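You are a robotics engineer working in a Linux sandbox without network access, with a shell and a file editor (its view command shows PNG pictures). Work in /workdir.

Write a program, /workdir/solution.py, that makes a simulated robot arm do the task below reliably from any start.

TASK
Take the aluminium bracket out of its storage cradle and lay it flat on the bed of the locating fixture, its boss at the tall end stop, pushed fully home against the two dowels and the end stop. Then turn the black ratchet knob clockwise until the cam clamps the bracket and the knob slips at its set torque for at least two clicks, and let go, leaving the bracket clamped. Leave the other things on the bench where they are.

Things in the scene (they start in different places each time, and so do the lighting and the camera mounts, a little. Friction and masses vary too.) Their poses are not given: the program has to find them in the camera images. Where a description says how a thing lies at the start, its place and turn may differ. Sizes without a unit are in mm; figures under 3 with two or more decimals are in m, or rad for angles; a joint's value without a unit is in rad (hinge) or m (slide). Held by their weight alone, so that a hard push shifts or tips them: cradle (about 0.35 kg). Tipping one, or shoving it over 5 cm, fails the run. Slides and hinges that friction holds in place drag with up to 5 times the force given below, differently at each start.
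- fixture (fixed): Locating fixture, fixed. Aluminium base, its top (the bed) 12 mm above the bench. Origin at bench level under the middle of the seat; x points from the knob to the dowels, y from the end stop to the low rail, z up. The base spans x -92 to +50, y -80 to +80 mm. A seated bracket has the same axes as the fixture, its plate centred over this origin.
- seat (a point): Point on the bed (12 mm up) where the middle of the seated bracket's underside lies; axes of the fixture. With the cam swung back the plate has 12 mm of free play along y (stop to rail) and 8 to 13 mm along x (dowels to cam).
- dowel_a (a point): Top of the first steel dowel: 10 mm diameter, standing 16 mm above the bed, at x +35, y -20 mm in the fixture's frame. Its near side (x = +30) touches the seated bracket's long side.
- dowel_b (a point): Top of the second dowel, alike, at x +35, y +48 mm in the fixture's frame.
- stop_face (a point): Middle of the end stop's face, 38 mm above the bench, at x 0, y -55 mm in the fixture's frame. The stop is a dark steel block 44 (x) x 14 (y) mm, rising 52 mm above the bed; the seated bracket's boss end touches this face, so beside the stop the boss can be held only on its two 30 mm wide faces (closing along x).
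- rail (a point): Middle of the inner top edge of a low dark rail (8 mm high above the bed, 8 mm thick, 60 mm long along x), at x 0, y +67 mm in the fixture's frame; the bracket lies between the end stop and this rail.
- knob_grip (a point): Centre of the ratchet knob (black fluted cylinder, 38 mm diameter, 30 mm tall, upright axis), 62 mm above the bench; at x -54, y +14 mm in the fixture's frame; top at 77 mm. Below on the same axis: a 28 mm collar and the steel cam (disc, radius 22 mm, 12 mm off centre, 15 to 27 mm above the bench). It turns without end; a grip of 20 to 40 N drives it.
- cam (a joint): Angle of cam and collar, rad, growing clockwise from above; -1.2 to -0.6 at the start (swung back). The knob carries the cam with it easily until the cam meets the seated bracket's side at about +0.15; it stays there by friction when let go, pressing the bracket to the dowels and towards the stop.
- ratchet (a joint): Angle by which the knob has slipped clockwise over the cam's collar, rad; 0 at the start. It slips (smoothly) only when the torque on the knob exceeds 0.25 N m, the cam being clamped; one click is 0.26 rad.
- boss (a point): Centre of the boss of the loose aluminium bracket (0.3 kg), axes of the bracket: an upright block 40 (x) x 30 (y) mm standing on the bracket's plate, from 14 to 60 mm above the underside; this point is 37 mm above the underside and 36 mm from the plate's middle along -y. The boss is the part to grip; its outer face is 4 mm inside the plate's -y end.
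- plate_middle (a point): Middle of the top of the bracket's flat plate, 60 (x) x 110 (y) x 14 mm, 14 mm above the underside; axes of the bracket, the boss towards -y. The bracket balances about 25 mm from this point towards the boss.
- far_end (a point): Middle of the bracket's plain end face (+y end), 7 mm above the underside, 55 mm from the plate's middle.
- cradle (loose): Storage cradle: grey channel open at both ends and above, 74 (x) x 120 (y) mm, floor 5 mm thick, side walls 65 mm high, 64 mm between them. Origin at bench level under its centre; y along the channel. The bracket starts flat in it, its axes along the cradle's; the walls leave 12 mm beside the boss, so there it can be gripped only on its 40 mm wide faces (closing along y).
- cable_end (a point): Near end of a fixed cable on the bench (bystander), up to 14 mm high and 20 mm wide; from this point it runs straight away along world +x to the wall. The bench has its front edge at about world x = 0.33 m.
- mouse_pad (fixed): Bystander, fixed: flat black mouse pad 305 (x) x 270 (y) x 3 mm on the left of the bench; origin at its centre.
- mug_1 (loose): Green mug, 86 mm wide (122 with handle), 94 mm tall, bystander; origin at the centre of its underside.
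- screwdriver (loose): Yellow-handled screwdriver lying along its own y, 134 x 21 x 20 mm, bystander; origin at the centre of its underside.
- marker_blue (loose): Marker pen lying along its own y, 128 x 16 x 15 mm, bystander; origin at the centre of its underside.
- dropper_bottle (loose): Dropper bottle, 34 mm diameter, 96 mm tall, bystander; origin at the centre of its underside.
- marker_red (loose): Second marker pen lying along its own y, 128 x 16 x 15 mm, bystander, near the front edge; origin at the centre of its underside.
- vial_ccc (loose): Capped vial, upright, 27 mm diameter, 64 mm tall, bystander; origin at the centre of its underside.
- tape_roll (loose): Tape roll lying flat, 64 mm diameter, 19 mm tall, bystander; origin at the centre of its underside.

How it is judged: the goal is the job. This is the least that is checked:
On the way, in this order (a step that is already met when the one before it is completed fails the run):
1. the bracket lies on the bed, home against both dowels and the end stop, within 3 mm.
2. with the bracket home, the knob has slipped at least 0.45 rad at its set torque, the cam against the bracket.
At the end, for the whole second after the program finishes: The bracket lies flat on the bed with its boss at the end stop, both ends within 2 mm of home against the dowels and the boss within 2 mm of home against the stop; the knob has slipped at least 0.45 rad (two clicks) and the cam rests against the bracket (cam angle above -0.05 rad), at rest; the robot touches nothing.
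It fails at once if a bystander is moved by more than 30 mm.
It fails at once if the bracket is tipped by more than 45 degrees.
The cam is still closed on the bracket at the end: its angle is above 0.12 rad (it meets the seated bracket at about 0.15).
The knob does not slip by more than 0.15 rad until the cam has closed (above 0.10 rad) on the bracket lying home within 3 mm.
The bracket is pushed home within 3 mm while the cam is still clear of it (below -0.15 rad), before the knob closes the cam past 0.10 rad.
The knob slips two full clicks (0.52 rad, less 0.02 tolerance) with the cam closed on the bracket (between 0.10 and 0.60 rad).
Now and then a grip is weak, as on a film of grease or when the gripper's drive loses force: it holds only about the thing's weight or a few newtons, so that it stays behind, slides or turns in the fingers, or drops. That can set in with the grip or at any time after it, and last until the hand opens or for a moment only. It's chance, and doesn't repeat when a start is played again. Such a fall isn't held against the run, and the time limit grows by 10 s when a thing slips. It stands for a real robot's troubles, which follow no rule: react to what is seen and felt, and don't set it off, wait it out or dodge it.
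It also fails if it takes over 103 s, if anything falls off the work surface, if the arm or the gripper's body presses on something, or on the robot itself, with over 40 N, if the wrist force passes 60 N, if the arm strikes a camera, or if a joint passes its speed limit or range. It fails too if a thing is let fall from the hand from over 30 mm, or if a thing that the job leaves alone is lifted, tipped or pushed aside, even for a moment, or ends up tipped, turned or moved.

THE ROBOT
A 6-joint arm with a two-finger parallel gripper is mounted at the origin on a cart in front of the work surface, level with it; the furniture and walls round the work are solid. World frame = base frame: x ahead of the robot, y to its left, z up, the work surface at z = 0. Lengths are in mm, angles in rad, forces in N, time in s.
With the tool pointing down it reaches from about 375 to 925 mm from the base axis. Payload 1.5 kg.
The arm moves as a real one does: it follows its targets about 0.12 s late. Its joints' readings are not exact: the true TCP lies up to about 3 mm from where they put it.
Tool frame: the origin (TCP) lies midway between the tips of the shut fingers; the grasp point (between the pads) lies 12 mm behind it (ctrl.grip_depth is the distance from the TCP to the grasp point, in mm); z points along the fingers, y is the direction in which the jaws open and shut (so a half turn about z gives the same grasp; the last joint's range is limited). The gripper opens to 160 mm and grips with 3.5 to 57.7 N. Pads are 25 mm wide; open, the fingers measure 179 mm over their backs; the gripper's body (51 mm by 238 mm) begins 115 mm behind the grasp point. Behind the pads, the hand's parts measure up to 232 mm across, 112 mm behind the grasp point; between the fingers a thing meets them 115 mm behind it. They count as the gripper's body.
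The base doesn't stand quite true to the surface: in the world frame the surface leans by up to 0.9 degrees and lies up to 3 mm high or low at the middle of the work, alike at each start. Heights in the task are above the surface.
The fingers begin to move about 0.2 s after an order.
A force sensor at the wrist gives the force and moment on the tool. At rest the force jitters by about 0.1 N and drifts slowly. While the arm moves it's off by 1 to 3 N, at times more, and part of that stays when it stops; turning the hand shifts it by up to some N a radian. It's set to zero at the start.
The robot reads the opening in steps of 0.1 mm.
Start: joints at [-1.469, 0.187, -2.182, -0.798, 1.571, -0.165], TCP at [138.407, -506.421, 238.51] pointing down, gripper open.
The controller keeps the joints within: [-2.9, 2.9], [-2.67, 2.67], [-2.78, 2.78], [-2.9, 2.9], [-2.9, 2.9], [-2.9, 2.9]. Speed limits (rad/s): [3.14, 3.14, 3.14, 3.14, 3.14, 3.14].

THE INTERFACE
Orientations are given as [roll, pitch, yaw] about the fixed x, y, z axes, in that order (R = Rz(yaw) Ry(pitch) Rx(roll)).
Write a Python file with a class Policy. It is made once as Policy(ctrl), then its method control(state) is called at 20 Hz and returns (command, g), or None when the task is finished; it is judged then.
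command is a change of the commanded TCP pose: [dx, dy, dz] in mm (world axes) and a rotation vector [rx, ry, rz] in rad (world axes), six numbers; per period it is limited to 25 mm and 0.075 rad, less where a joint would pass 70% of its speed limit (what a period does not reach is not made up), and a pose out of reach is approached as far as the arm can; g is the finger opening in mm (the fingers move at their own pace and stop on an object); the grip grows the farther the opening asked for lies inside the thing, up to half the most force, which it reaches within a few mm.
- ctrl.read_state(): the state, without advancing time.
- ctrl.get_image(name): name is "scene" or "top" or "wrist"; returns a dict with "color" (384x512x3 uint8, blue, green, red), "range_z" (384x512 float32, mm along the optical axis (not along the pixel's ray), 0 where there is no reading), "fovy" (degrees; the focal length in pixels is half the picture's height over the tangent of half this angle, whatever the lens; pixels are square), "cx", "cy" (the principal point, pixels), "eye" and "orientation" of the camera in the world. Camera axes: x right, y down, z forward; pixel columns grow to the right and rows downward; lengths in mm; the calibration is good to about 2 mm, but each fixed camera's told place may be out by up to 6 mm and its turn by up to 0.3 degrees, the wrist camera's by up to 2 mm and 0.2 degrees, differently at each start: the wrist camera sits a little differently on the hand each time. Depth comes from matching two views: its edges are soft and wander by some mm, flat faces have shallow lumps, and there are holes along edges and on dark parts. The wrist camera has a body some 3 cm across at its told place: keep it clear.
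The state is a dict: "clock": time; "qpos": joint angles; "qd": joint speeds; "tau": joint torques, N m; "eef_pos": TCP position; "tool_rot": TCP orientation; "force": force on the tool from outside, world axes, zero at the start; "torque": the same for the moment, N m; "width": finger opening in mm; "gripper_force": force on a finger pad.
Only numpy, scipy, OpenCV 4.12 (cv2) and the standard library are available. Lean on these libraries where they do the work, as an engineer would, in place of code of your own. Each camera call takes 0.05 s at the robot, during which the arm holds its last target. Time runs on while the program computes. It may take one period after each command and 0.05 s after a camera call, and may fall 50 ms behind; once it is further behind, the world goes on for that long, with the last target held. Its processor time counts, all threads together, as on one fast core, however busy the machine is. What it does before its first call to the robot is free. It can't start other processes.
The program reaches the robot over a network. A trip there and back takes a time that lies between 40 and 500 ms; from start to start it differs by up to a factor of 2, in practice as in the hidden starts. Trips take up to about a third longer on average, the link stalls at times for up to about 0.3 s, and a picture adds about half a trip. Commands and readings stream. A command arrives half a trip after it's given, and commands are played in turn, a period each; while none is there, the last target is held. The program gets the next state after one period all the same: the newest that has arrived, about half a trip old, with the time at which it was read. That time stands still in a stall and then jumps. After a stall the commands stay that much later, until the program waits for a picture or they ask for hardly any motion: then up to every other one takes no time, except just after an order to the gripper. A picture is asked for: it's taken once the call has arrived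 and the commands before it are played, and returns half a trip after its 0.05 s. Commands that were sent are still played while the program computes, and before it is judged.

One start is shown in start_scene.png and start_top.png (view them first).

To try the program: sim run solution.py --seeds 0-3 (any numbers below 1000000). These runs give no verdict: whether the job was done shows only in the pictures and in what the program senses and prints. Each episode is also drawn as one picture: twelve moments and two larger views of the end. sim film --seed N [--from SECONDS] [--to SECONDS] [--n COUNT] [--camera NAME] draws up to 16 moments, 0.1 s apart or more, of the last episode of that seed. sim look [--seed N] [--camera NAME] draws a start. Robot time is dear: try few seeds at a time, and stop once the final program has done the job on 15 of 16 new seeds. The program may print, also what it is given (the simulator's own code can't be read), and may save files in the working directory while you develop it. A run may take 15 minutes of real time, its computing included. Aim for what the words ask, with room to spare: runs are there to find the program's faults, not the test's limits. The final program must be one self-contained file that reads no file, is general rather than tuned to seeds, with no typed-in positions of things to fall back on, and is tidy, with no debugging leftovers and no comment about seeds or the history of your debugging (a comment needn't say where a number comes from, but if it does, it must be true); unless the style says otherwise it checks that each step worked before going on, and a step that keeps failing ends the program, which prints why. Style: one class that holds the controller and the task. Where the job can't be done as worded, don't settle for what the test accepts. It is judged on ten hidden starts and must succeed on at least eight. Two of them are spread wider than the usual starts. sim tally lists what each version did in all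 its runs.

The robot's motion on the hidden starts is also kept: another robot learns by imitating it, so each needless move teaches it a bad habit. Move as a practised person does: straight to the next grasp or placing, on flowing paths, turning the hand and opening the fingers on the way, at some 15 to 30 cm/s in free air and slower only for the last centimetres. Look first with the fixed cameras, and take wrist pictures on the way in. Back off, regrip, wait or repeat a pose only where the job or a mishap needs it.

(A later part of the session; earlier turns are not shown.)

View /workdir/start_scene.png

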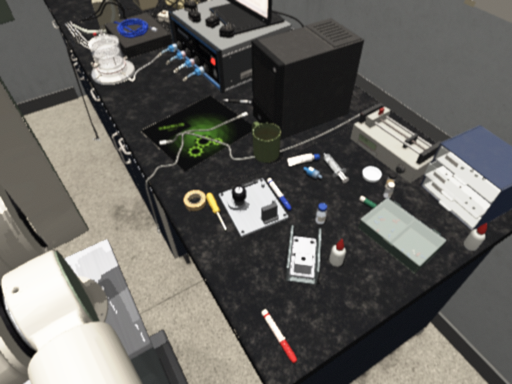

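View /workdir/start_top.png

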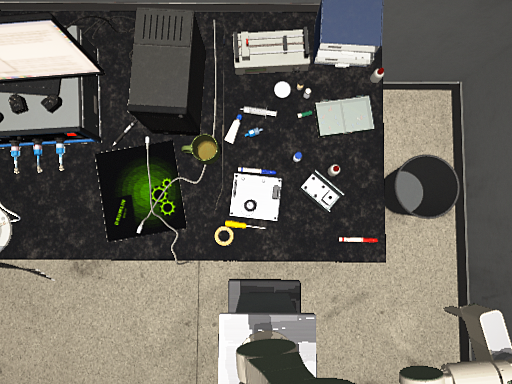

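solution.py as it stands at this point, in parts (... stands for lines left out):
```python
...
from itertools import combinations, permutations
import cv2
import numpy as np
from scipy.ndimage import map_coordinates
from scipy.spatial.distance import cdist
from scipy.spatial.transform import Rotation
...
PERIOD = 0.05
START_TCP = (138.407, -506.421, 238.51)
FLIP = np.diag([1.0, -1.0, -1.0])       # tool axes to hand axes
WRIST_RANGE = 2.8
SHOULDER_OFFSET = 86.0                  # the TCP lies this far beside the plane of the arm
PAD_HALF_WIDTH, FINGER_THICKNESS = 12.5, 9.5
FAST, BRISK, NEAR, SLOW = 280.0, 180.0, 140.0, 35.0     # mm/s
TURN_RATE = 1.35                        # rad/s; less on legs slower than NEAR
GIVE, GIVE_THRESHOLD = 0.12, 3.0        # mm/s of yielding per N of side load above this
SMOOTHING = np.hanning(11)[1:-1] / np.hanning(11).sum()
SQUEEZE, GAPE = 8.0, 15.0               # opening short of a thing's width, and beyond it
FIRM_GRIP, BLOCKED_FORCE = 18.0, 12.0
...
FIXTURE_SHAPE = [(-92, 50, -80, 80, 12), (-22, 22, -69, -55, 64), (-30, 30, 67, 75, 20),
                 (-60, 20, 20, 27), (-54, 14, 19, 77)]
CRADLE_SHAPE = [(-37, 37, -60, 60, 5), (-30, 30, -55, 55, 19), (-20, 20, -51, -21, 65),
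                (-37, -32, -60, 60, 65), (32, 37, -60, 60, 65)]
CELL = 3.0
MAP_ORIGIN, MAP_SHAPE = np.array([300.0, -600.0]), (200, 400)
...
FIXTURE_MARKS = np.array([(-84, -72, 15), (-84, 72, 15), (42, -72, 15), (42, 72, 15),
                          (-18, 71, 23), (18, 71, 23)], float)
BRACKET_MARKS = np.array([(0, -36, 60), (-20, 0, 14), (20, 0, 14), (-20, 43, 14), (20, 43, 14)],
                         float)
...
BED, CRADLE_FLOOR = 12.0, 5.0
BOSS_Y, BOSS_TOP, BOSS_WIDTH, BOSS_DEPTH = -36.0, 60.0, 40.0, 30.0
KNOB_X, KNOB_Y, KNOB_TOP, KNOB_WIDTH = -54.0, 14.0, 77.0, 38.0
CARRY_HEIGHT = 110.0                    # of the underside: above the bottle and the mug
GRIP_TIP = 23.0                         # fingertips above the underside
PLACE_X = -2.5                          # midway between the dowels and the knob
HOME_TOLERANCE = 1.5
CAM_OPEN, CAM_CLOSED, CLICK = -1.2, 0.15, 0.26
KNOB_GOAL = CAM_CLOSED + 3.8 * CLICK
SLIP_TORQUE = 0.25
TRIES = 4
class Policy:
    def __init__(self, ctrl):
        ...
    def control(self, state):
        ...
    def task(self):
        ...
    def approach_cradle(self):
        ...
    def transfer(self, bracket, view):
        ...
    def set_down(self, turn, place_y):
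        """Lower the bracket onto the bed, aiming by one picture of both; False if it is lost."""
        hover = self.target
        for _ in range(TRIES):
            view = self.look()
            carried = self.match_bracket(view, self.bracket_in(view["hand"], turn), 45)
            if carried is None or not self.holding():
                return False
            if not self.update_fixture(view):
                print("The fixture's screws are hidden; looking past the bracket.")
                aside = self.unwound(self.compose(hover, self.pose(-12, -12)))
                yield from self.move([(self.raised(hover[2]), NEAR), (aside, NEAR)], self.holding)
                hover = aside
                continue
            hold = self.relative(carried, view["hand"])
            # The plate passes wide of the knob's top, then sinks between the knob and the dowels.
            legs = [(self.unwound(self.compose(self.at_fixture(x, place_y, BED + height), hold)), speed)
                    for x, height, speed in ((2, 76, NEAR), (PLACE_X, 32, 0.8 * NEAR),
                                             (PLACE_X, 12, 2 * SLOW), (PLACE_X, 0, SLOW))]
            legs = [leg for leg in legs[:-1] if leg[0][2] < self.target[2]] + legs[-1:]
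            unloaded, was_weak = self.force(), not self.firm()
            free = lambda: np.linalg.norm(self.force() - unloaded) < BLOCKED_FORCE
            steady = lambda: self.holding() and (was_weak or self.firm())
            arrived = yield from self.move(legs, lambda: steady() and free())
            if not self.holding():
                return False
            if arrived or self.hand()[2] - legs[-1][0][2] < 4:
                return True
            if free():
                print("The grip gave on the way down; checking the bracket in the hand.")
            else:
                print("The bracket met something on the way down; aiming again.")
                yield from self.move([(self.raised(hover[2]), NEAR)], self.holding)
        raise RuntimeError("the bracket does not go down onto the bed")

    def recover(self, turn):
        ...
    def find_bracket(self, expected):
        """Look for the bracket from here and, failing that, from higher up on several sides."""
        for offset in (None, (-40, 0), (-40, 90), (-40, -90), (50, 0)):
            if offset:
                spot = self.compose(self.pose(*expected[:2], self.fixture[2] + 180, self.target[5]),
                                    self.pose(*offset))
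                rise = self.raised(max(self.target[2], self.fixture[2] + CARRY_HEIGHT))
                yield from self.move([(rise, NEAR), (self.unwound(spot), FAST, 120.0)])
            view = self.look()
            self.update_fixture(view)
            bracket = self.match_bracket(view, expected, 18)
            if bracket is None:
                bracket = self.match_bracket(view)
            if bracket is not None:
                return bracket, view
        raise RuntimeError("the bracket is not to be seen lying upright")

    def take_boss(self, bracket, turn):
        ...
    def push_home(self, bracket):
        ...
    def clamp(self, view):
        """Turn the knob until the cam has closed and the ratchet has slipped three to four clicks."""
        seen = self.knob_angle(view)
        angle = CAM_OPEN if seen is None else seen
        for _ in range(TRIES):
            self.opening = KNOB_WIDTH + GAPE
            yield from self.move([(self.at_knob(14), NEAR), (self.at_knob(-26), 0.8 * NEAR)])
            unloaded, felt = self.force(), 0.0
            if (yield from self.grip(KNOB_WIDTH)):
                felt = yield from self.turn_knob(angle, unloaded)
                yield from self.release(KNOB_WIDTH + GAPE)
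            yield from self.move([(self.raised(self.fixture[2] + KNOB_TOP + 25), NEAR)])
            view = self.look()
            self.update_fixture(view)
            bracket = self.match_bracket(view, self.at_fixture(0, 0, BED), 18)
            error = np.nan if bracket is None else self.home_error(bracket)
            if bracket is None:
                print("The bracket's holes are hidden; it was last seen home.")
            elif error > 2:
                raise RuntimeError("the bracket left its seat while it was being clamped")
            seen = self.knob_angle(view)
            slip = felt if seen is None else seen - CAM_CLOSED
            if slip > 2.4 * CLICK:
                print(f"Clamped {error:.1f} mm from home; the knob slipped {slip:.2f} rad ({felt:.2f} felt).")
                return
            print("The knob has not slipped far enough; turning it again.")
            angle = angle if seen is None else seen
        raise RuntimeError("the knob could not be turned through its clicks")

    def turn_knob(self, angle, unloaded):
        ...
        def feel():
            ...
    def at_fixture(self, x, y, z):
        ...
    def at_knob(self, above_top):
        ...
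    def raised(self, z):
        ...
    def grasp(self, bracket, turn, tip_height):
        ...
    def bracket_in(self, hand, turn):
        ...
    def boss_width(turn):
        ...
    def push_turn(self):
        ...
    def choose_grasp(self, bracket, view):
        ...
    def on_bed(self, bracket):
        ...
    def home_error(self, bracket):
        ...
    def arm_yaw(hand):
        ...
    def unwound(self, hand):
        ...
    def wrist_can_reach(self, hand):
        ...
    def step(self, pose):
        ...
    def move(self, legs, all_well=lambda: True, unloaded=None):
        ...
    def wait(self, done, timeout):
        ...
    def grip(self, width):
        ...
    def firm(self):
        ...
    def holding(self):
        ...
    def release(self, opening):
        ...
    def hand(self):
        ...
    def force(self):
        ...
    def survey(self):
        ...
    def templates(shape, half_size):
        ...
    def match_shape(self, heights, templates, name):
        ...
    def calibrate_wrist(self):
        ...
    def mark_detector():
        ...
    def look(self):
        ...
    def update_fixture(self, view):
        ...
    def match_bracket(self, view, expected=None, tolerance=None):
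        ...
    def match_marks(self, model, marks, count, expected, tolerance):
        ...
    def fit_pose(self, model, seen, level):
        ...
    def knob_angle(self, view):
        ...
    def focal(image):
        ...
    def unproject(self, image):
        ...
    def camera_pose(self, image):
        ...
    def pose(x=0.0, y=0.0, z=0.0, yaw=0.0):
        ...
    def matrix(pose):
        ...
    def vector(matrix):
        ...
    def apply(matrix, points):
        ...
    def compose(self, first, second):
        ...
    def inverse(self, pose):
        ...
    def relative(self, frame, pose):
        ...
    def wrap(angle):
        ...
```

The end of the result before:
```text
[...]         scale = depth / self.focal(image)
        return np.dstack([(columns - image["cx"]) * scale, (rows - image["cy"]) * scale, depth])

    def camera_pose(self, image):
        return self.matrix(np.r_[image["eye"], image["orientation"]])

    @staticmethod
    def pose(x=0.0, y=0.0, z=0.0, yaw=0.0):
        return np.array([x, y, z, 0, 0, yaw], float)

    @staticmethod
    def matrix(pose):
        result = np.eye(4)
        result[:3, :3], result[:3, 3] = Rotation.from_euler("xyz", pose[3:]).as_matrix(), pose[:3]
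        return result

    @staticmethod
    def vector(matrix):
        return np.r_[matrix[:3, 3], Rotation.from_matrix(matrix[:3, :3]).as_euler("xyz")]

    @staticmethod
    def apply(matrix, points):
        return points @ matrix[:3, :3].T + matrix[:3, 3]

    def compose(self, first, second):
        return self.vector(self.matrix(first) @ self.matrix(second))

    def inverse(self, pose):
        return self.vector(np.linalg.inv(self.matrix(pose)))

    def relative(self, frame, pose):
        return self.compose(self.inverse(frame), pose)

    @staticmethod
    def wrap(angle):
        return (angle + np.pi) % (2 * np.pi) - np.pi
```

```bash
cd /workdir; for s in 100 102 103 111; do sim film --seed $s --from 4.8 --to 9.3 --n 8 --camera wrist; done; python3 - <<'E'
import cv2,glob,numpy as np
I=[cv2.imread(glob.glob('pics/part_*_%d.png'%s)[0]) for s in (100,102,103,111)]
I=[cv2.resize(i,(900,675)) for i in I]
cv2.imwrite('w.png',np.vstack([np.hstack(I[:2]),np.hstack(I[2:])]))
I=[cv2.imread(glob.glob('pics/film_*_%d.png'%s)[0]) for s in range(100,116)]
I=[cv2.resize(i[675:,:600],(480,360)) for i in I]
cv2.imwrite('w2.png',np.vstack([np.hstack(I[k:k+4]) for k in range(0,16,4)]))
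E
```

View /workdir/w.png

View /workdir/w2.png

```text
picture: /workdir/pics/part_2_100.png
picture: /workdir/pics/part_3_102.png
picture: /workdir/pics/part_4_103.png
picture: /workdir/pics/part_5_111.png
```

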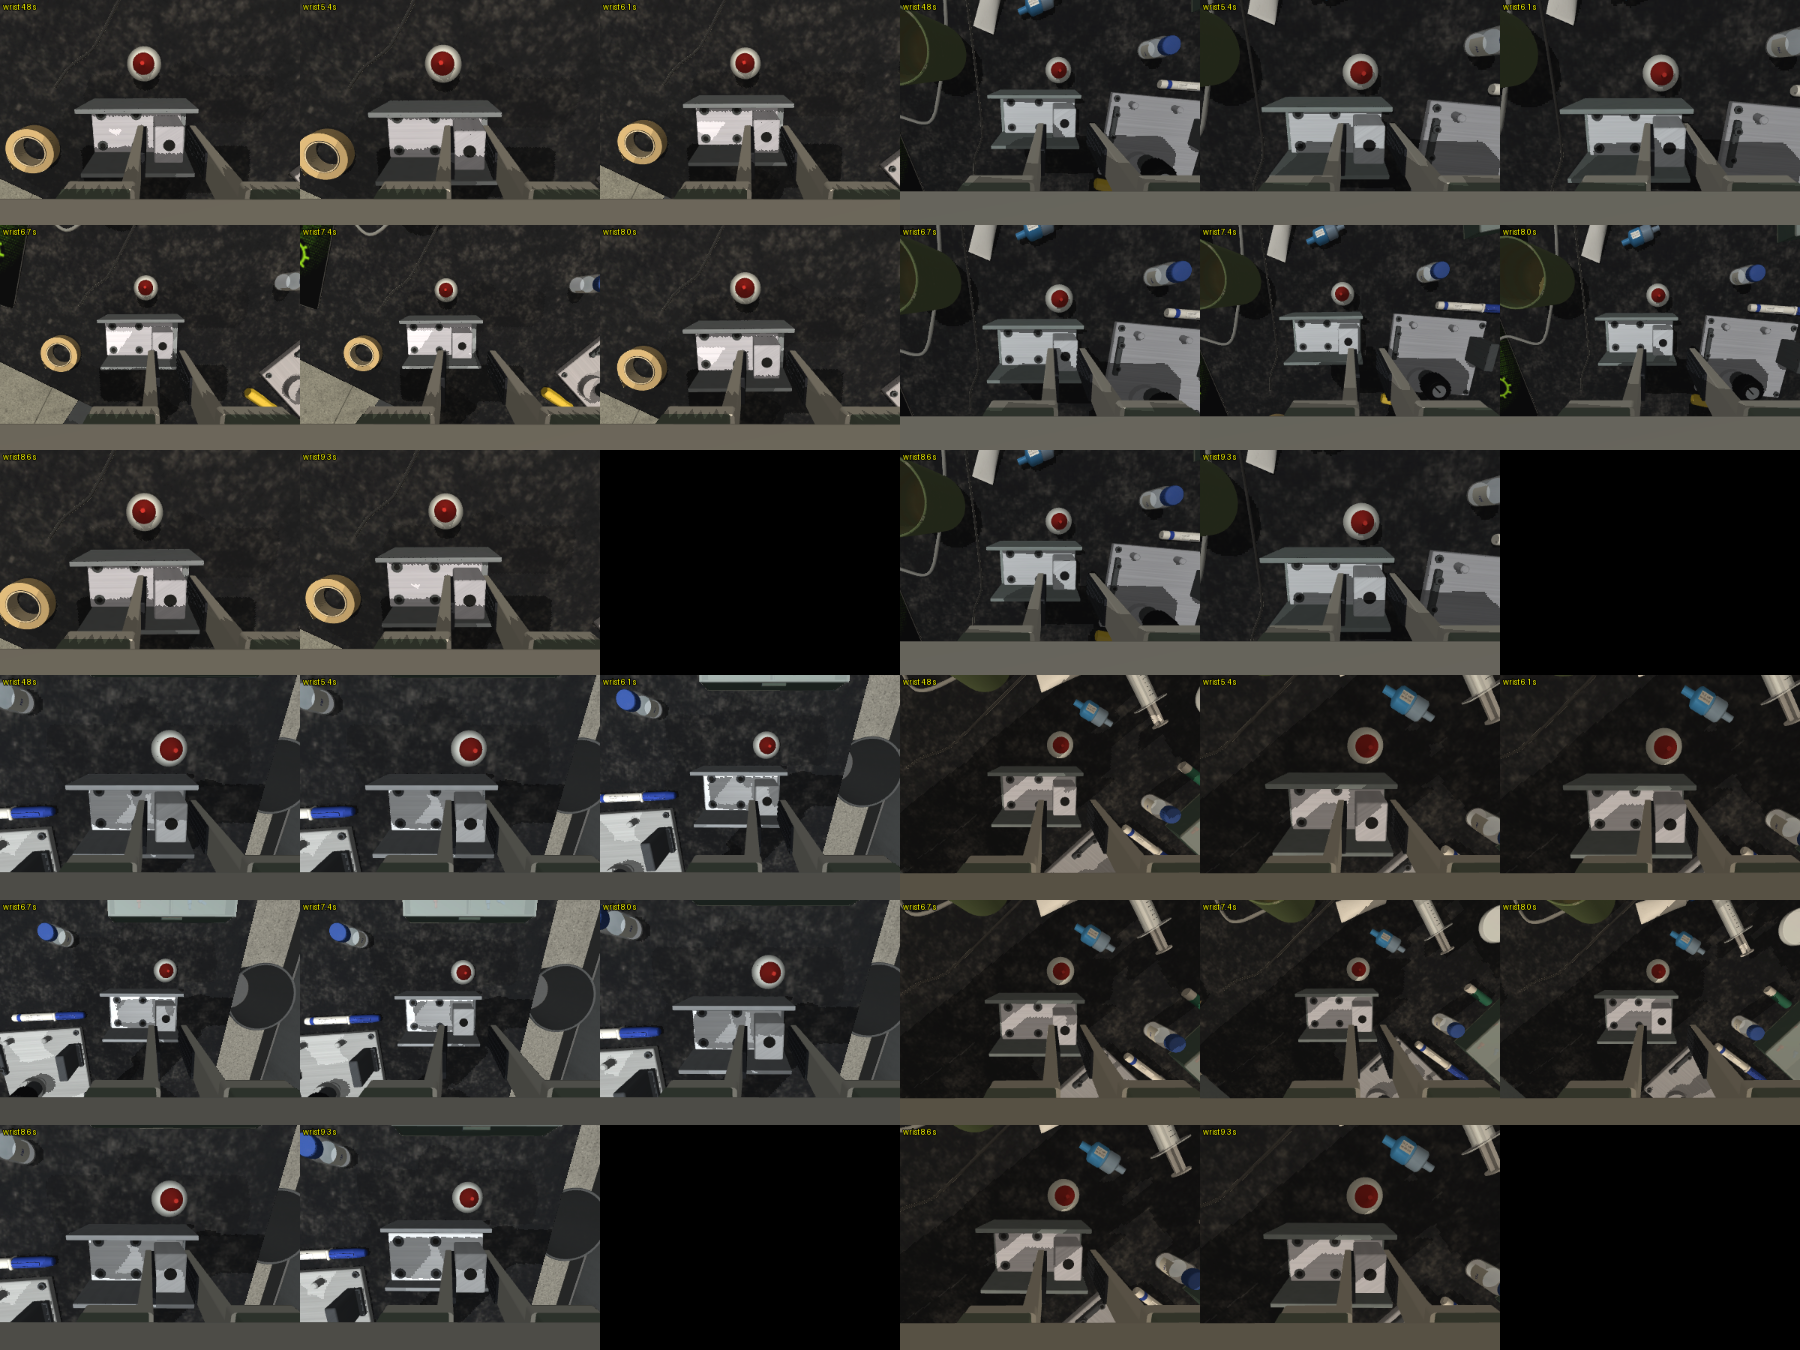

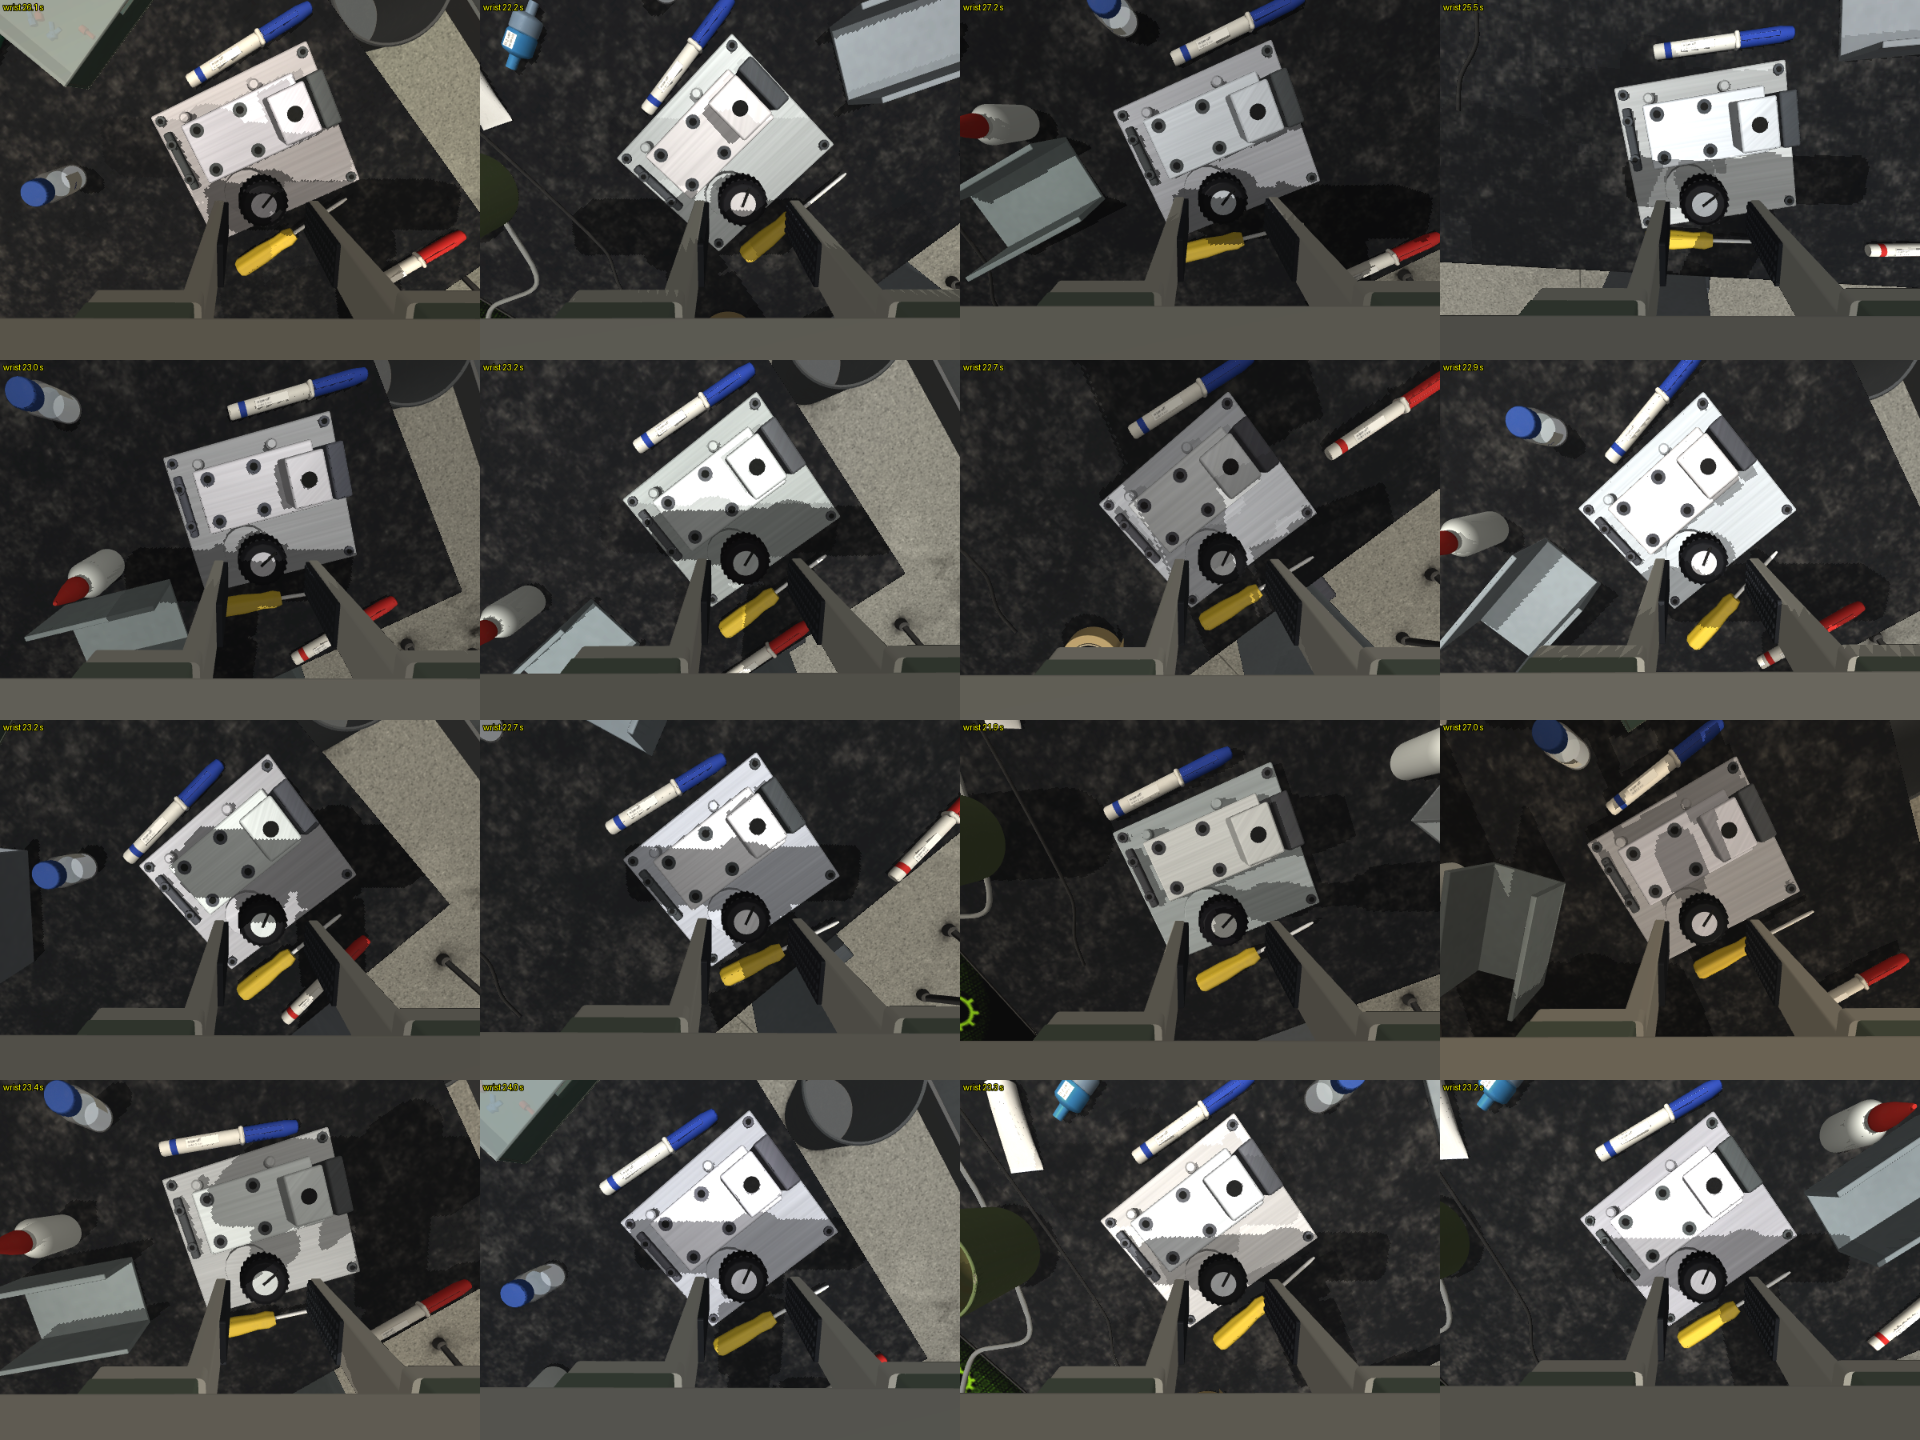

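```bash
cd /workdir; python3 - <<'E'
s=open('solution.py').read()
def rep(a,b):
    global s
    assert a in s,a
    s=s.replace(a,b)
rep('''            carried = self.match_bracket(view, self.bracket_in(view["hand"], turn), 45)
            if carried is None or not self.holding():
                return False
            if not self.update_fixture(view):
                print("The fixture's screws are hidden; looking past the bracket.")
''','''            if not self.holding():
                return False
            carried = self.match_bracket(view, self.bracket_in(view["hand"], turn), 45)
            if carried is None or not self.update_fixture(view):
                print("The bracket or the fixture is unclear; looking from a little aside.")
''')
rep('''            error = np.nan if bracket is None else self.home_error(bracket)
            if bracket is None:
                print("The bracket's holes are hidden; it was last seen home.")
            elif error > 2:
                raise RuntimeError("the bracket left its seat while it was being clamped")
''','''            if bracket is None:
                bracket, view = yield from self.find_bracket(self.at_fixture(0, 0, BED))
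            error = self.home_error(bracket)
            if error > 2:
                raise RuntimeError("the bracket left its seat while it was being clamped")
''')
rep('''            view = self.look()
            self.update_fixture(view)
            bracket = self.match_bracket(view, self.at_fixture(0, 0, BED), 18)
            if bracket is None:
                bracket, view = yield from self.find_bracket(self.at_fixture(0, 0, BED))
''','''            bracket, view = yield from self.find_bracket(self.at_fixture(0, 0, BED))
''')
open('solution.py','w').write(s)
E
sed -n '/def push_home/,/def step/p' solution.py; sim run solution.py --seeds 200-215 | grep -v -e drawn -e printed; sim tally
```

```text
    def push_home(self, bracket):
        """Slide the bracket against the dowels and the stop, then check it from above the knob."""
        turn = self.push_turn()
        if not (yield from self.take_boss(bracket, turn)):
            return (yield from self.find_bracket(bracket))
        height = self.hand()[2] - GRIP_TIP - self.fixture[2] + 0.3
        # The path ends a little beyond home, which the give of the arm turns into a light press.
        legs = [(self.grasp(self.at_fixture(x, y, height), turn, GRIP_TIP), speed)
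                for x, y, speed in ((0, 1, 25), (0.6, -1.3, 12))]
        unloaded = self.force()
        yield from self.move(legs, lambda: np.linalg.norm(self.force() - unloaded) < 2 * BLOCKED_FORCE)
        yield from self.release(BOSS_WIDTH + GAPE)
        over_knob = self.at_knob(18)
        yield from self.move([(self.raised(over_knob[2] - 2), NEAR), (over_knob, NEAR)])
        return (yield from self.find_bracket(self.at_fixture(0, 0, BED)))

    def clamp(self, view):
        """Turn the knob until the cam has closed and the ratchet has slipped three to four clicks."""
        seen = self.knob_angle(view)
        angle = CAM_OPEN if seen is None else seen
        for _ in range(TRIES):
            self.opening = KNOB_WIDTH + GAPE
            yield from self.move([(self.at_knob(14), NEAR), (self.at_knob(-26), 0.8 * NEAR)])
            unloaded, felt = self.force(), 0.0
            if (yield from self.grip(KNOB_WIDTH)):
                felt = yield from self.turn_knob(angle, unloaded)
                yield from self.release(KNOB_WIDTH + GAPE)
            yield from self.move([(self.raised(self.fixture[2] + KNOB_TOP + 25), NEAR)])
            bracket, view = yield from self.find_bracket(self.at_fixture(0, 0, BED))
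            error = self.home_error(bracket)
            if error > 2:
                raise RuntimeError("the bracket left its seat while it was being clamped")
            seen = self.knob_angle(view)
            slip = felt if seen is None else seen - CAM_CLOSED
            if slip > 2.4 * CLICK:
                print(f"Clamped {error:.1f} mm from home; the knob slipped {slip:.2f} rad ({felt:.2f} felt).")
                return
            print("The knob has not slipped far enough; turning it again.")
            angle = angle if seen is None else seen
        raise RuntimeError("the knob could not be turned through its clicks")

    def turn_knob(self, angle, unloaded):
        """Turn the knob on from this angle; return the slip felt after the cam should have closed."""
        idle, closed_yaw = self.state["torque"][2], self.target[5] - (CAM_CLOSED - angle)
        closing = self.target - self.pose(yaw=max(CAM_CLOSED - 0.1 - angle, 0))
        end = self.target - self.pose(yaw=KNOB_GOAL - angle)
        readings = []

        def feel():
            readings.append((self.wrap(self.hand()[5] - closed_yaw), self.state["torque"][2] - idle))
            return np.linalg.norm(self.force() - unloaded) < 2.5 * BLOCKED_FORCE

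        yield from self.move([(closing, NEAR), (end, 0.6 * NEAR)], feel, unloaded)
        yield from self.wait(lambda: not feel() or abs(self.wrap(self.hand()[5] - self.target[5])) < 0.1, 1.0)
        yaws, torques = np.transpose(readings)
        return -np.diff(yaws)[(yaws[1:] < 0) & (torques[1:] > 0.8 * SLIP_TORQUE)].sum()

    # ------------------------------------------------------------------ task geometry

    def at_fixture(self, x, y, z):
        return self.compose(self.fixture, self.pose(x, y, z))

    def at_knob(self, above_top):
        """The hand over the knob, with enough of the wrist's range left for the whole turn."""
        hand = self.at_fixture(KNOB_X, KNOB_Y, KNOB_TOP + above_top)
        hand[5] = max(self.target[5], self.arm_yaw(hand) - WRIST_RANGE + KNOB_GOAL - CAM_OPEN)
        return hand

    def raised(self, z):
        return np.r_[self.target[:2], z, self.target[3:]]

    def grasp(self, bracket, turn, tip_height):
        return self.unwound(self.compose(bracket, self.pose(0, BOSS_Y, tip_height, turn)))

    def bracket_in(self, hand, turn):
        return self.compose(hand, self.inverse(self.pose(0, BOSS_Y, GRIP_TIP, turn)))

    @staticmethod
    def boss_width(turn):
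        return BOSS_WIDTH if abs(np.sin(turn)) > 0.5 else BOSS_DEPTH

    def push_turn(self):
        reachable = self.wrist_can_reach(self.grasp(self.fixture, np.pi / 2, 0))
        return np.pi / 2 if reachable else -np.pi / 2

    def choose_grasp(self, bracket, view):
        """The hand's turn on the boss: one the wrist can carry out, with room for the fingers."""
        in_cradle = np.all(np.abs(self.relative(self.cradle, bracket)[:2]) < (15, 50))
        for turn in (0.0, np.pi) if in_cradle else (np.pi / 2, -np.pi / 2, 0.0, np.pi):
            grasp = self.grasp(bracket, turn, GRIP_TIP)
            if not (self.wrist_can_reach(grasp) and self.wrist_can_reach(self.grasp(self.fixture, turn, 0))):
                continue
            x, y, z = self.apply(self.matrix(self.inverse(grasp)), view["points"].reshape(-1, 3)).T
            beside = np.abs(y) - self.boss_width(turn) / 2
            blocked = ((np.abs(x) < PAD_HALF_WIDTH + 2) & (beside > 6) & (beside < FINGER_THICKNESS + 9)
                       & (z > 0) & (z < 42))
            if in_cradle or blocked.sum() < 60:
                return turn
        raise RuntimeError("there is no room to grip the boss")

    def on_bed(self, bracket):
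        x, y, z, roll, pitch, yaw = self.relative(self.fixture, bracket)
        return (-16 < x < 3 and -3 < y < 15 and abs(z - BED) < 2.5
                and np.hypot(roll, pitch) < 0.055 and abs(yaw) < 0.25)

    def home_error(self, bracket):
        x, y, _, _, _, yaw = self.relative(self.fixture, bracket)
        return max(abs(x) + 55 * abs(yaw), abs(y))

    @staticmethod
    def arm_yaw(hand):
        """The hand's yaw with the last joint in the middle of its range."""
        return np.arctan2(hand[1], hand[0]) - np.arcsin(SHOULDER_OFFSET / np.hypot(*hand[:2]))

    def unwound(self, hand):
        """The same pose, its yaw counted as the last joint will reach it."""
        middle = self.arm_yaw(hand)
        return np.r_[hand[:5], middle + self.wrap(hand[5] - middle)]

    def wrist_can_reach(self, hand):
        return abs(self.wrap(hand[5] - self.arm_yaw(hand))) < WRIST_RANGE

    # ------------------------------------------------------------------ motion

    def step(self, pose):
seed 200: ran (23.32 s, 0.33 s of it while the program computed)
  peaks (forces smoothed over 0.04 s; joint_speed as a share of its limit): {'wrist_N': 33.79, 'joint_speed': 0.43}
    Clamped 0.1 mm from home; the knob slipped 0.97 rad (0.90 felt).
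seed 201: ran (22.56 s, 0.34 s of it while the program computed)
  peaks (forces smoothed over 0.04 s; joint_speed as a share of its limit): {'wrist_N': 6.89, 'joint_speed': 0.43}
    Clamped 0.2 mm from home; the knob slipped 0.93 rad (0.91 felt).
seed 202: ran (22.52 s, 0.33 s of it while the program computed)
  peaks (forces smoothed over 0.04 s; joint_speed as a share of its limit): {'wrist_N': 7.38, 'joint_speed': 0.43}
    Clamped 0.2 mm from home; the knob slipped 0.93 rad (0.96 felt).
seed 203: ran (22.84 s, 0.33 s of it while the program computed)
  peaks (forces smoothed over 0.04 s; joint_speed as a share of its limit): {'wrist_N': 13.37, 'joint_speed': 0.43}
    Clamped 0.1 mm from home; the knob slipped 0.90 rad (0.89 felt).
seed 204: ran (23.16 s, 0.33 s of it while the program computed)
  peaks (forces smoothed over 0.04 s; joint_speed as a share of its limit): {'wrist_N': 6.27, 'joint_speed': 0.43}
    Clamped 0.2 mm from home; the knob slipped 0.90 rad (0.93 felt).
seed 205: ran (23.48 s, 0.33 s of it while the program computed)
  peaks (forces smoothed over 0.04 s; joint_speed as a share of its limit): {'wrist_N': 5.96, 'joint_speed': 0.43}
    Clamped 0.1 mm from home; the knob slipped 0.97 rad (0.92 felt).
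seed 206: ran (23.46 s, 0.32 s of it while the program computed)
  peaks (forces smoothed over 0.04 s; joint_speed as a share of its limit): {'wrist_N': 8.37, 'joint_speed': 0.43}
    Clamped 0.2 mm from home; the knob slipped 0.90 rad (0.91 felt).
seed 207: ran (22.92 s, 0.33 s of it while the program computed)
  peaks (forces smoothed over 0.04 s; joint_speed as a share of its limit): {'wrist_N': 9.06, 'joint_speed': 0.43}
    Clamped 0.2 mm from home; the knob slipped 0.90 rad (0.89 felt).
seed 208: ran (22.71 s, 0.33 s of it while the program computed)
  peaks (forces smoothed over 0.04 s; joint_speed as a share of its limit): {'wrist_N': 7.65, 'joint_speed': 0.43}
    Clamped 0.2 mm from home; the knob slipped 0.90 rad (0.90 felt).
seed 209: ran (22.23 s, 0.33 s of it while the program computed)
  peaks (forces smoothed over 0.04 s; joint_speed as a share of its limit): {'wrist_N': 11.73, 'joint_speed': 0.43}
    Clamped 0.3 mm from home; the knob slipped 0.90 rad (0.87 felt).
seed 210: ran (22.94 s, 0.33 s of it while the program computed)
  peaks (forces smoothed over 0.04 s; joint_speed as a share of its limit): {'wrist_N': 13.43, 'joint_speed': 0.43}
    Clamped 0.1 mm from home; the knob slipped 0.86 rad (0.88 felt).
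seed 211: ran (23.08 s, 0.33 s of it while the program computed)
  peaks (forces smoothed over 0.04 s; joint_speed as a share of its limit): {'wrist_N': 7.61, 'joint_speed': 0.43}
    Clamped 0.1 mm from home; the knob slipped 0.93 rad (0.89 felt).
seed 212: ran (23.05 s, 0.34 s of it while the program computed)
  peaks (forces smoothed over 0.04 s; joint_speed as a share of its limit): {'wrist_N': 5.23, 'joint_speed': 0.43}
    Clamped 0.5 mm from home; the knob slipped 0.90 rad (0.92 felt).
seed 213: ran (22.02 s, 0.33 s of it while the program computed)
  peaks (forces smoothed over 0.04 s; joint_speed as a share of its limit): {'wrist_N': 7.37, 'joint_speed': 0.43}
    Clamped 0.2 mm from home; the knob slipped 0.97 rad (0.94 felt).
seed 214: ran (23.15 s, 0.33 s of it while the program computed)
  peaks (forces smoothed over 0.04 s; joint_speed as a share of its limit): {'wrist_N': 8.45, 'joint_speed': 0.44}
    Clamped 0.4 mm from home; the knob slipped 1.00 rad (0.92 felt).
seed 215: ran (22.42 s, 0.33 s of it while the program computed)
  peaks (forces smoothed over 0.04 s; joint_speed as a share of its limit): {'wrist_N': 5.39, 'joint_speed': 0.43}
    Clamped 0.2 mm from home; the knob slipped 0.93 rad (0.90 felt).
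16 run
version 1, grab.py: 8 runs, on seeds 0-7; peak wrist force 0 N, highest fall 0 mm, largest shift of a thing to be left alone 0 mm
version 2, e1.py: 1 runs, on seeds 0; peak wrist force 1 N, highest fall 0 mm, largest shift of a thing to be left alone 0 mm
version 3, dev.py: 1 runs, on seeds 0; peak wrist force 11 N, highest fall 0 mm, largest shift of a thing to be left alone 0 mm
version 4, dev.py: 6 runs, on seeds 1-6; peak wrist force 9 N, highest fall 0 mm, largest shift of a thing to be left alone 2 mm
version 5, dev.py: 8 runs, on seeds 7-14; peak wrist force 10 N, highest fall 0 mm, largest shift of a thing to be left alone 1 mm
version 6, devi.py: 5 runs, on seeds 2-6; peak wrist force 30 N, highest fall 65 mm, largest shift of a thing to be left alone 2 mm
version 7, devi.py: 2 runs, on seeds 0,5; peak wrist force 19 N, highest fall 75 mm, largest shift of a thing to be left alone 14 mm
version 8, solution.py: 16 runs, on seeds 100-115; peak wrist force 12 N, highest fall 0 mm, largest shift of a thing to be left alone 2 mm
version 9, solution.py as it stands: 16 runs, on seeds 200-215; peak wrist force 34 N, highest fall 0 mm, largest shift of a thing to be left alone 2 mm
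```

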